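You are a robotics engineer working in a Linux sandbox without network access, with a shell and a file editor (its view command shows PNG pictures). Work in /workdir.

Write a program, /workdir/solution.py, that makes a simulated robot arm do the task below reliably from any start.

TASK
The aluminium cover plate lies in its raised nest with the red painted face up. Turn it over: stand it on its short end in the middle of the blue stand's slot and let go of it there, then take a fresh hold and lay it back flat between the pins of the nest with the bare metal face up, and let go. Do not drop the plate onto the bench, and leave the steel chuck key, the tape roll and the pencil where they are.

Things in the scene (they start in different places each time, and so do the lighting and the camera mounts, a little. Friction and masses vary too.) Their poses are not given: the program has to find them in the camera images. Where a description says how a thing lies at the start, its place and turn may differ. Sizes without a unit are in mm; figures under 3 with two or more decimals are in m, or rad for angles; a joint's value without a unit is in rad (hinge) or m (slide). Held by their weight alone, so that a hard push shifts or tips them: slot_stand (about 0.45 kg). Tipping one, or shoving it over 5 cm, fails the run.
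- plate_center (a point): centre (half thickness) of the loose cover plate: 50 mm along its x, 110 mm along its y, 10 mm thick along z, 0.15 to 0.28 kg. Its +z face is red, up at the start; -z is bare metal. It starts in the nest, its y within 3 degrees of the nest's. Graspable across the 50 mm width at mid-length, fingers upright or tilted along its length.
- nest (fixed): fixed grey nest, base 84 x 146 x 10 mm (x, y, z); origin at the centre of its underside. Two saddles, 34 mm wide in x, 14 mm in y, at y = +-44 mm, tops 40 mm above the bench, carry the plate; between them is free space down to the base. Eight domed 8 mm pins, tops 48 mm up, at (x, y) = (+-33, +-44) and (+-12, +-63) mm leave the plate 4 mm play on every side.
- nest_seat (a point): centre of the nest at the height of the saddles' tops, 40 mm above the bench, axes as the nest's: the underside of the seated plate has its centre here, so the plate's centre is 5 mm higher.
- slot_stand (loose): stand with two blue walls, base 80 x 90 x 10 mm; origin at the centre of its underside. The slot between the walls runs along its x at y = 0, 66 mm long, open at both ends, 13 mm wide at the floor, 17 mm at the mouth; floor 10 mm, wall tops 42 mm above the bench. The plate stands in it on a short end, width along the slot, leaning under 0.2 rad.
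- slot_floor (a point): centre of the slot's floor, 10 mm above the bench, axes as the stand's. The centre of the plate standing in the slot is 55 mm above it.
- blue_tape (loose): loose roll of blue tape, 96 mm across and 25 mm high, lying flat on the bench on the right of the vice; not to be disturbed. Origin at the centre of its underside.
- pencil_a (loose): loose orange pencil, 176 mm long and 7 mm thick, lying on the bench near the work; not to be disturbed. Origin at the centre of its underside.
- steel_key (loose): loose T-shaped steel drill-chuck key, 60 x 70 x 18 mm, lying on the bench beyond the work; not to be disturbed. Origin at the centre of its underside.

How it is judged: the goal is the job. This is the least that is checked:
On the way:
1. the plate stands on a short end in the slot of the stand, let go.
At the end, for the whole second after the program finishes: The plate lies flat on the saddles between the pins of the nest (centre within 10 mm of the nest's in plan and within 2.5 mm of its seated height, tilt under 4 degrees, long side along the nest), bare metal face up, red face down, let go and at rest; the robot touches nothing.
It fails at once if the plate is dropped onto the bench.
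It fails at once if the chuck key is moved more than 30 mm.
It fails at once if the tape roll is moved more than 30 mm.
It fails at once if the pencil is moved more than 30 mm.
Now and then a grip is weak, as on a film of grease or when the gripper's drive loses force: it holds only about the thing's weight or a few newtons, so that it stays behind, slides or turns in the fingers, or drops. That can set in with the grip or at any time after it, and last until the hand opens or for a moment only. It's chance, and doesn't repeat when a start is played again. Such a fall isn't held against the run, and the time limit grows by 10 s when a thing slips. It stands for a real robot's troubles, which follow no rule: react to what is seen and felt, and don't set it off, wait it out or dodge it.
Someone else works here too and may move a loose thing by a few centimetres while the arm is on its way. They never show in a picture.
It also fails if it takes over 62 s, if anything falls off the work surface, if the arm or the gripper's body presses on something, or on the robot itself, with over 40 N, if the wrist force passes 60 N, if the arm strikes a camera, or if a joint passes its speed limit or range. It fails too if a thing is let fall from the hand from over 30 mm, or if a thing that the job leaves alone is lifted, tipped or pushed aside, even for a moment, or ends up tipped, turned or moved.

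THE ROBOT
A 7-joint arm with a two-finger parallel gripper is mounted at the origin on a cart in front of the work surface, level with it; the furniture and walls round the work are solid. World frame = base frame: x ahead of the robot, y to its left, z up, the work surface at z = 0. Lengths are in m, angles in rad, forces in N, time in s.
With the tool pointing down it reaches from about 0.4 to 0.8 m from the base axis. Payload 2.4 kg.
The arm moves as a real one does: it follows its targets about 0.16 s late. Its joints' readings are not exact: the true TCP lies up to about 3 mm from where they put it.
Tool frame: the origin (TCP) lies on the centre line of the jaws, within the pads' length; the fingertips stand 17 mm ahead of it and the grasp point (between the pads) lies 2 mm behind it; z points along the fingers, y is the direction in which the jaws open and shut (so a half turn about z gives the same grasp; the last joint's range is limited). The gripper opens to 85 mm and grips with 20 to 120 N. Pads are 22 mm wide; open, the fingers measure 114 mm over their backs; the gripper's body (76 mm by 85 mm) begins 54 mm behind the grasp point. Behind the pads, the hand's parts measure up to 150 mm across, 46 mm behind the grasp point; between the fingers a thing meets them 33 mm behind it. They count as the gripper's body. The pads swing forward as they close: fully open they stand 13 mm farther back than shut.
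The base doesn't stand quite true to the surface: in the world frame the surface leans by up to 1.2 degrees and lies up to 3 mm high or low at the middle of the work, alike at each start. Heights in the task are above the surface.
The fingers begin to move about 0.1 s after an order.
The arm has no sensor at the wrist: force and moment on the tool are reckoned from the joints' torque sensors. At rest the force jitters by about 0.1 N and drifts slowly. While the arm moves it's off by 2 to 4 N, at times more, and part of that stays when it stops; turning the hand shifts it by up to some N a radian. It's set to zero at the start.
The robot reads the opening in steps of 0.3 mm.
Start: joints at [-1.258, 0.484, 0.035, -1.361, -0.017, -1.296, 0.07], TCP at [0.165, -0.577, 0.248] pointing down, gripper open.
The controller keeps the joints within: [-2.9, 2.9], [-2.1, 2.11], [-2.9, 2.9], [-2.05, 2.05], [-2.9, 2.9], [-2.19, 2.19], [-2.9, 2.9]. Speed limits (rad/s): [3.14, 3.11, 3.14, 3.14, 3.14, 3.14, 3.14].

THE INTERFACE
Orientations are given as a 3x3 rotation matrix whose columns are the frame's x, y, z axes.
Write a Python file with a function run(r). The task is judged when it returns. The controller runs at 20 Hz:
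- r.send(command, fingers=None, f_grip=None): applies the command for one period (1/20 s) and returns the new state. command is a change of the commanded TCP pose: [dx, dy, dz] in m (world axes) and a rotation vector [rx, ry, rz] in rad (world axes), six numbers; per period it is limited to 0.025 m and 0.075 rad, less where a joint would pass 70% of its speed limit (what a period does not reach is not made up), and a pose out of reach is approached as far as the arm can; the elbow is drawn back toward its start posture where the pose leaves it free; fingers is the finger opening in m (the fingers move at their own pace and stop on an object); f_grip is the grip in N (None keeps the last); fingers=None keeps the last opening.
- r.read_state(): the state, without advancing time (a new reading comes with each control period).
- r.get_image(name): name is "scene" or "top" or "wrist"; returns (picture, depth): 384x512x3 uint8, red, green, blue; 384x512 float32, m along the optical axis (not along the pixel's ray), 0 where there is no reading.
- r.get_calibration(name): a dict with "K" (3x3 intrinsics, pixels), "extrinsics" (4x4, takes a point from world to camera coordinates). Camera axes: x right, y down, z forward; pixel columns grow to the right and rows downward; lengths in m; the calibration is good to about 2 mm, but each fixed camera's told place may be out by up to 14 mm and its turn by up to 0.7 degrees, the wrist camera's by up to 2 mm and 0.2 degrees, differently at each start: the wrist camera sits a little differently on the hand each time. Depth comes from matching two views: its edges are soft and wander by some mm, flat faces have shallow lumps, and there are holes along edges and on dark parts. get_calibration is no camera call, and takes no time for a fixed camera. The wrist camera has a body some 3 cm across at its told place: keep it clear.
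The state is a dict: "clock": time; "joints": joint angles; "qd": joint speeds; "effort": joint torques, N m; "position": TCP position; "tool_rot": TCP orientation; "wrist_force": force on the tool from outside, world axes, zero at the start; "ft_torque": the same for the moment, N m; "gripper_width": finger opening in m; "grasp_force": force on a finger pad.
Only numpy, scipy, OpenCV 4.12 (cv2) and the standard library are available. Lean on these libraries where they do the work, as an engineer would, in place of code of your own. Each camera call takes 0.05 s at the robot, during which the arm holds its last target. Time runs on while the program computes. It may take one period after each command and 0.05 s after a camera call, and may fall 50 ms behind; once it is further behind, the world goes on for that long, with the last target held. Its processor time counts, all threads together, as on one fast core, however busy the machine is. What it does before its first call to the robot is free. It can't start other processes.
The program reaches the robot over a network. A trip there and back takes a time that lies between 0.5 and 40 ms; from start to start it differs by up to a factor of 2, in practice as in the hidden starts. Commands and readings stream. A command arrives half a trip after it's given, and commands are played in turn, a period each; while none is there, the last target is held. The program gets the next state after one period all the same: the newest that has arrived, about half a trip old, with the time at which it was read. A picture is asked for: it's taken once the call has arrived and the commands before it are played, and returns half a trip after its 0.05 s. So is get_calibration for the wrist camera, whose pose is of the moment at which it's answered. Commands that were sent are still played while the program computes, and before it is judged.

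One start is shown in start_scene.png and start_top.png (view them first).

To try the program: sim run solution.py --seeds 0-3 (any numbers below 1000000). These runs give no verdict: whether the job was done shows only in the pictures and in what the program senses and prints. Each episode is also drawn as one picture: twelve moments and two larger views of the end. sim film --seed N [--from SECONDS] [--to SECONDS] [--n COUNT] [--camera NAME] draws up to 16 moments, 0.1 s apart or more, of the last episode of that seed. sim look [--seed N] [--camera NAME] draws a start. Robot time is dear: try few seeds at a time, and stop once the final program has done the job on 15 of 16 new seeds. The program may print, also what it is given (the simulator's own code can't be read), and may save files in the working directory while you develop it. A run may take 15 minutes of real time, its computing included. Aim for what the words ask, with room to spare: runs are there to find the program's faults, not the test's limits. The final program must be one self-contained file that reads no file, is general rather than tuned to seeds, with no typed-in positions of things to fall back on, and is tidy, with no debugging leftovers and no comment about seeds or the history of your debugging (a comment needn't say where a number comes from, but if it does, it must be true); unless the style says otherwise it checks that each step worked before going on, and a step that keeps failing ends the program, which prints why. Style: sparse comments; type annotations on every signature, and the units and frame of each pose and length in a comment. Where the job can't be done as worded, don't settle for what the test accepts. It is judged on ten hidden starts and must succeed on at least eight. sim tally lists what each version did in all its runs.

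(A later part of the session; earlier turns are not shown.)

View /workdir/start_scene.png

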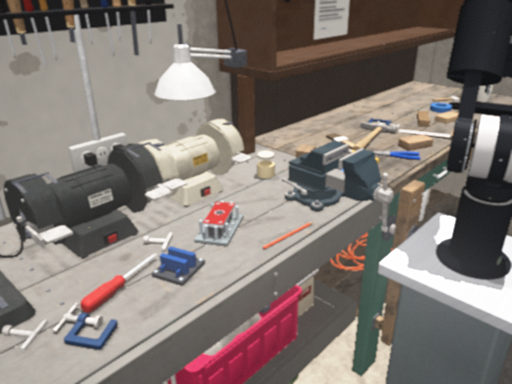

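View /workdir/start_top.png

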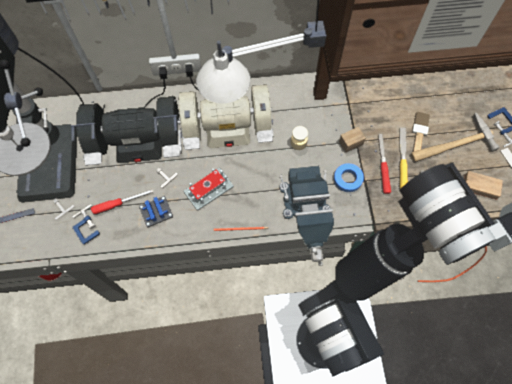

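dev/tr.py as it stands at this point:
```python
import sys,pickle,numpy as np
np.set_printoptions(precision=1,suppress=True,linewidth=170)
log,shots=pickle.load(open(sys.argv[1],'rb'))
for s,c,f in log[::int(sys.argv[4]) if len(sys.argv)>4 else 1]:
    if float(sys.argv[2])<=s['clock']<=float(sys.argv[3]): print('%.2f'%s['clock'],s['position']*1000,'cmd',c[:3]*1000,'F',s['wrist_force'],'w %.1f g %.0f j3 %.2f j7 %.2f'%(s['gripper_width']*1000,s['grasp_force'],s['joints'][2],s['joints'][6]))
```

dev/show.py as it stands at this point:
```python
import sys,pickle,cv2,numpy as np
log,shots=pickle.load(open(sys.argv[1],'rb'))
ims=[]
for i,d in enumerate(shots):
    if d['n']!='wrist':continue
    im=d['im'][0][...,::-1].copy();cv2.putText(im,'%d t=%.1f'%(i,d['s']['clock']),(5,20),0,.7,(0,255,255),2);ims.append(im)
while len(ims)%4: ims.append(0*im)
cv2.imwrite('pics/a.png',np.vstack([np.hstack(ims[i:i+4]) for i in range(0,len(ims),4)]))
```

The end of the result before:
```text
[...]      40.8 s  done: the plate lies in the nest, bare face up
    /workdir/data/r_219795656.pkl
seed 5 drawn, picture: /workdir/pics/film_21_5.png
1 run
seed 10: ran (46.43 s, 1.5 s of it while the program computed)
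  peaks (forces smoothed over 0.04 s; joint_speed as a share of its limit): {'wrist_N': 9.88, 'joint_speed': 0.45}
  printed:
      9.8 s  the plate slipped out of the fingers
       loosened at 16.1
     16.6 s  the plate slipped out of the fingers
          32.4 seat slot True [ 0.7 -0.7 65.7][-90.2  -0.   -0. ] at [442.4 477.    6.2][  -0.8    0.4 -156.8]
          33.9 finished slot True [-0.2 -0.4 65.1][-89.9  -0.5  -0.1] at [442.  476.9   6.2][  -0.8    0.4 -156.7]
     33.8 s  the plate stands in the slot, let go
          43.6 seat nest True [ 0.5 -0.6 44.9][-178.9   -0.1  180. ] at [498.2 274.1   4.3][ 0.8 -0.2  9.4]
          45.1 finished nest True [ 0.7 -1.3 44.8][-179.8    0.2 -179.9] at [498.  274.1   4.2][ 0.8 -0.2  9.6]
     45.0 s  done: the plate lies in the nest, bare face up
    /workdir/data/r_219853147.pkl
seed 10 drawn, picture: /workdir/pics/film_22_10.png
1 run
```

```bash
cd /workdir; python3 dev/tr.py data/r_219853147.pkl 8.7 10.2; python3 dev/show.py data/r_219853147.pkl; cp pics/a.png pics/b.png; python3 dev/show.py data/r_219795656.pkl;  python3 dev/tr.py data/r_219795656.pkl 15 23 3
```

View /workdir/pics/b.png

View /workdir/pics/a.png

```text
8.72 [499.5 273.2  51.2] cmd [0. 0. 0.] F [-1.3 -0.7  1.4] w 68.1 g 0 j3 -0.12 j7 2.47
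8.78 [499.4 273.2  50.3] cmd [0. 0. 0.] F [-2.1 -0.6  0.9] w 68.1 g 0 j3 -0.12 j7 2.47
8.82 [499.4 273.3  49.9] cmd [0. 0. 0.] F [-2.2 -1.2  0.6] w 68.1 g 0 j3 -0.12 j7 2.47
8.88 [499.4 273.4  49.8] cmd [0. 0. 0.] F [-2.3 -1.1  0.9] w 68.1 g 0 j3 -0.13 j7 2.47
8.93 [499.5 273.5  49.8] cmd [0. 0. 0.] F [-2.2 -1.3  1. ] w 68.1 g 0 j3 -0.13 j7 2.47
8.97 [499.5 273.6  49.8] cmd [0. 0. 0.] F [-2.2 -1.3  1.1] w 68.1 g 0 j3 -0.13 j7 2.47
9.03 [499.5 273.7  49.9] cmd [0. 0. 0.] F [-1.9 -1.5  1.2] w 68.1 g 0 j3 -0.13 j7 2.47
9.07 [499.5 273.7  49.9] cmd [0. 0. 0.] F [-1.8 -1.7  1.1] w 62.2 g 0 j3 -0.13 j7 2.46
9.12 [499.5 273.7  49.8] cmd [0. 0. 0.] F [-1.9 -1.8  1.1] w 54.9 g 0 j3 -0.13 j7 2.46
9.18 [499.3 273.9  50.1] cmd [0. 0. 0.] F [-3.6 -2.7  5.2] w 48.8 g 73 j3 -0.13 j7 2.46
9.22 [499.4 274.   50.1] cmd [0. 0. 0.] F [-2.8 -1.5  1.7] w 48.8 g 72 j3 -0.13 j7 2.46
9.28 [499.4 273.9  50.1] cmd [0. 0. 0.] F [-3.  -0.5  2.9] w 48.8 g 73 j3 -0.13 j7 2.46
9.32 [499.4 273.9  50.1] cmd [-0.  -0.   0.6] F [-3.  -0.5  3.1] w 48.8 g 73 j3 -0.13 j7 2.46
9.38 [499.4 274.   50.1] cmd [-0.  -0.   2.3] F [-2.6 -0.7  2. ] w 48.8 g 73 j3 -0.13 j7 2.46
9.43 [499.3 273.9  50.1] cmd [-0. -0.  4.] F [-1.9 -1.5 -1.5] w 49.0 g 57 j3 -0.13 j7 2.46
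9.47 [499.2 273.8  50.3] cmd [-0.  -0.   4.6] F [-1.8 -1.5 -3.1] w 49.6 g 29 j3 -0.14 j7 2.46
9.53 [499.1 273.6  52. ] cmd [-0.  -0.   4.6] F [-2.  -1.3 -3.8] w 49.6 g 26 j3 -0.14 j7 2.46
9.57 [498.9 273.2  55.5] cmd [-0.  -0.   4.6] F [-1.2 -0.9 -4.1] w 49.6 g 25 j3 -0.14 j7 2.45
9.62 [499.  273.1  60.1] cmd [-0.  -0.   4.6] F [-1.9  0.8 -3.4] w 49.6 g 23 j3 -0.14 j7 2.45
9.68 [499.3 273.2  65.1] cmd [-0.  -0.   4.6] F [-1.  -0.1 -2. ] w 49.6 g 21 j3 -0.14 j7 2.45
9.72 [499.5 273.4  70.3] cmd [-0.  -0.   4.6] F [-0.8 -1.1 -0.8] w 49.6 g 15 j3 -0.14 j7 2.44
9.78 [499.7 273.5  75.4] cmd [-0.  -0.   4.6] F [-0.9 -1.   1. ] w 46.4 g 0 j3 -0.14 j7 2.44
9.82 [499.8 273.5  80.4] cmd [-0.  -0.   4.6] F [-2.  -0.2 -0.7] w 38.6 g 0 j3 -0.14 j7 2.43
9.88 [499.7 273.5  85. ] cmd [0. 0. 0.] F [-2.7 -0.9  0.2] w 30.6 g 0 j3 -0.15 j7 2.43
9.93 [499.8 273.7  89.1] cmd [0. 0. 0.] F [-2.  -0.4  0.3] w 22.5 g 0 j3 -0.15 j7 2.43
9.97 [499.9 273.8  91.7] cmd [0. 0. 0.] F [-0.2 -0.4  1.1] w 28.4 g 0 j3 -0.15 j7 2.42
10.03 [499.8 273.8  92.9] cmd [0. 0. 0.] F [-1.5 -0.5  0.2] w 35.9 g 0 j3 -0.15 j7 2.42
10.07 [499.7 273.8  93.2] cmd [0. 0. 0.] F [-1.7 -0.1  0.3] w 43.4 g 0 j3 -0.15 j7 2.42
10.12 [499.5 273.7  93.3] cmd [0. 0. 0.] F [-1.8 -0.2  0. ] w 50.7 g 0 j3 -0.15 j7 2.42
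10.18 [499.4 273.6  93.3] cmd [0. 0. 0.] F [-1.6 -0.5 -0.3] w 58.2 g 0 j3 -0.15 j7 2.42
15.12 [540.6 264.4 210. ] cmd [ 0.   0.  -0.1] F [ 1.8 -4.   0. ] w 68.1 g 0 j3 -0.02 j7 -1.20
15.27 [540.9 264.5 209.7] cmd [ 0.2  0.8 -1.6] F [ 1.3 -3.6  0.2] w 68.1 g 0 j3 -0.02 j7 -1.19
15.42 [541.7 266.8 207.2] cmd [ 0.4  1.7 -3.1] F [ 1.9 -4.1 -0.1] w 68.1 g 0 j3 -0.03 j7 -1.10
15.57 [542.7 270.7 199.9] cmd [ 0.4  1.7 -3.2] F [ 2.  -4.3 -1.1] w 68.1 g 0 j3 -0.08 j7 -0.93
15.72 [543.3 276.  190.3] cmd [ 0.3  1.7 -3.2] F [ 0.6 -3.6 -0.4] w 68.1 g 0 j3 -0.13 j7 -0.71
15.87 [544.2 281.4 180.7] cmd [ 0.3  1.8 -3.2] F [ 0.1 -3.4  1.5] w 68.1 g 0 j3 -0.18 j7 -0.50
16.02 [545.1 286.7 171. ] cmd [ 0.3  1.8 -3.2] F [-0.9 -4.1  0.1] w 68.1 g 0 j3 -0.24 j7 -0.28
16.17 [546.  292.  161.3] cmd [ 0.3  1.8 -3.2] F [ 0.5 -4.8 -1.3] w 68.1 g 0 j3 -0.30 j7 -0.07
16.32 [546.8 297.4 151.6] cmd [ 0.3  1.8 -3.2] F [-0.9 -3.2  0.7] w 68.1 g 0 j3 -0.36 j7 0.14
16.47 [547.6 302.7 141.8] cmd [ 0.3  1.8 -3.2] F [ 1.5 -3.4  0.6] w 68.1 g 0 j3 -0.42 j7 0.34
16.62 [548.3 308.1 132. ] cmd [ 0.2  1.8 -3.2] F [-1.2 -1.5 -0.3] w 68.1 g 0 j3 -0.49 j7 0.54
16.77 [549.2 313.2 122.5] cmd [ 0.2  1.8 -3.2] F [-2.4 -5.4  2. ] w 68.1 g 0 j3 -0.55 j7 0.73
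16.92 [549.9 318.6 112.8] cmd [ 0.2  1.8 -3.1] F [-0.1 -2.3 -0.4] w 68.1 g 0 j3 -0.61 j7 0.91
17.07 [550.3 323.8 103.2] cmd [ 0.1  0.9 -1.6] F [-3.2 -2.1 -2.1] w 68.1 g 0 j3 -0.67 j7 1.08
17.22 [550.3 327.4  96.5] cmd [ 0.   0.  -0.1] F [-0.8  0.2 -1.9] w 68.1 g 0 j3 -0.70 j7 1.20
17.37 [550.6 328.3  95.1] cmd [0. 0. 0.] F [-1.5  0.1 -1. ] w 68.1 g 0 j3 -0.70 j7 1.24
17.52 [551.1 327.8  95.7] cmd [0. 0. 0.] F [-1.6 -0.8 -2.4] w 68.1 g 0 j3 -0.70 j7 1.26
17.67 [550.9 328.2  95.5] cmd [0. 0. 0.] F [-2.  -0.8 -2.5] w 68.1 g 0 j3 -0.69 j7 1.27
17.94 [551.3 327.7  95.5] cmd [ 1.5 -2.4  0.2] F [-1.7 -0.6 -2.7] w 68.1 g 0 j3 -0.68 j7 1.29
18.09 [553.6 323.6  95.7] cmd [0. 0. 0.] F [-1.4 -2.6 -2.7] w 68.1 g 0 j3 -0.67 j7 1.29
18.24 [555.  321.2  96.1] cmd [0. 0. 0.] F [-2.8 -1.9 -1.3] w 68.1 g 0 j3 -0.66 j7 1.30
18.44 [555.  321.5  95.9] cmd [ 0.   0.  -2.5] F [-2.7 -1.5 -1.2] w 68.1 g 0 j3 -0.65 j7 1.31
18.59 [555.4 322.2  92.3] cmd [ 0.  0. -5.] F [-1.8 -0.7  0.1] w 68.1 g 0 j3 -0.65 j7 1.32
18.74 [555.2 321.9  78.4] cmd [ 0.  0. -5.] F [-1.2 -1.3 -1.3] w 68.1 g 0 j3 -0.64 j7 1.34
18.89 [555.1 321.5  62.8] cmd [ 0.  0. -5.] F [-0.5 -0.7 -0.4] w 68.1 g 0 j3 -0.63 j7 1.36
19.04 [555.2 321.3  48.4] cmd [ 0.   0.  -0.7] F [-2.5 -1.6 -0.9] w 68.1 g 0 j3 -0.62 j7 1.38
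19.19 [555.2 321.2  41.4] cmd [ 0.   0.  -1.6] F [-3.1 -0.4 -0.4] w 68.1 g 0 j3 -0.62 j7 1.40
19.34 [555.6 321.8  38.4] cmd [ 0.   0.  -1.9] F [-1.5 -0.7 -0.7] w 68.1 g 0 j3 -0.61 j7 1.41
19.49 [555.5 321.7  32.8] cmd [ 0.   0.  -1.6] F [-0.8 -1.6 -0.2] w 68.1 g 0 j3 -0.61 j7 1.42
19.64 [555.3 321.4  27.6] cmd [0. 0. 0.] F [ 0.5 -1.3  0.1] w 68.1 g 0 j3 -0.60 j7 1.43
19.79 [555.3 321.4  26. ] cmd [0. 0. 0.] F [ 0.6 -1.2  0.9] w 68.1 g 0 j3 -0.60 j7 1.43
19.94 [555.2 321.1  25.3] cmd [0. 0. 0.] F [-0.2 -1.9  0.5] w 68.1 g 0 j3 -0.60 j7 1.44
20.09 [555.3 321.3  25.6] cmd [0. 0. 0.] F [-0.6 -1.7  0. ] w 68.1 g 0 j3 -0.59 j7 1.44
20.24 [556.4 320.   27.9] cmd [0. 0. 0.] F [-6.6 -5.9 20.8] w 48.0 g 69 j3 -0.59 j7 1.45
20.39 [556.6 320.   28.2] cmd [0.  0.  0.6] F [-4.5 -3.9 11.1] w 47.7 g 75 j3 -0.59 j7 1.45
20.54 [556.2 320.3  29. ] cmd [0.  0.  4.7] F [-0.2 -3.4 -2.5] w 47.7 g 72 j3 -0.59 j7 1.46
20.69 [554.8 321.9  37.3] cmd [0.  0.  4.7] F [-2.  -2.  -4.4] w 47.7 g 72 j3 -0.58 j7 1.45
20.84 [555.2 321.5  52.1] cmd [0.  0.  4.7] F [-1.8 -2.2 -3.6] w 47.7 g 72 j3 -0.58 j7 1.44
20.99 [555.  320.9  65.9] cmd [0. 0. 4.] F [-2.5 -2.3 -3.8] w 47.7 g 72 j3 -0.58 j7 1.44
21.14 [555.6 321.7  78.3] cmd [0. 0. 0.] F [ 0.  -2.6 -3.2] w 47.7 g 72 j3 -0.58 j7 1.43
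21.29 [555.7 321.9  81.8] cmd [0. 0. 0.] F [ 0.2 -2.5 -3.1] w 47.7 g 72 j3 -0.57 j7 1.43
21.62 [556.  322.3  82.2] cmd [-0.4 -0.4  0.5] F [ 0.4 -2.  -3. ] w 47.7 g 72 j3 -0.57 j7 1.44
21.77 [554.5 320.4  83.3] cmd [-2.6 -2.5  2.9] F [-0.8 -0.7 -4. ] w 47.7 g 72 j3 -0.56 j7 1.42
21.92 [548.6 314.3  89.4] cmd [-3.1 -3.2  3.7] F [-1.1  0.  -5.7] w 47.7 g 72 j3 -0.54 j7 1.35
22.07 [539.5 305.3  99.3] cmd [-2.6 -2.9  3.2] F [-0.9 -0.4 -3.5] w 47.7 g 72 j3 -0.50 j7 1.23
22.22 [530.8 296.  108.8] cmd [-2.1 -2.6  2.7] F [-0.7 -0.4 -4.6] w 47.7 g 72 j3 -0.46 j7 1.08
22.37 [524.3 288.3 117.5] cmd [-1.5 -2.2  2.2] F [-0.4 -1.3 -2.2] w 47.7 g 72 j3 -0.41 j7 0.92
22.52 [519.2 281.4 124.7] cmd [-1.  -1.9  1.7] F [-1.9 -1.6 -4.2] w 47.7 g 72 j3 -0.37 j7 0.76
22.67 [516.  275.8 131.6] cmd [-0.4 -1.6  1.2] F [-0.5 -0.3 -2.9] w 47.7 g 72 j3 -0.32 j7 0.59
22.82 [514.3 270.9 136. ] cmd [ 0.1 -1.3  0.7] F [-1.4 -0.6 -3.9] w 47.7 g 72 j3 -0.28 j7 0.42
22.97 [514.3 266.9 138.7] cmd [ 0.7 -1.   0.3] F [-1.  -0.1 -2.7] w 47.7 g 72 j3 -0.23 j7 0.25
```

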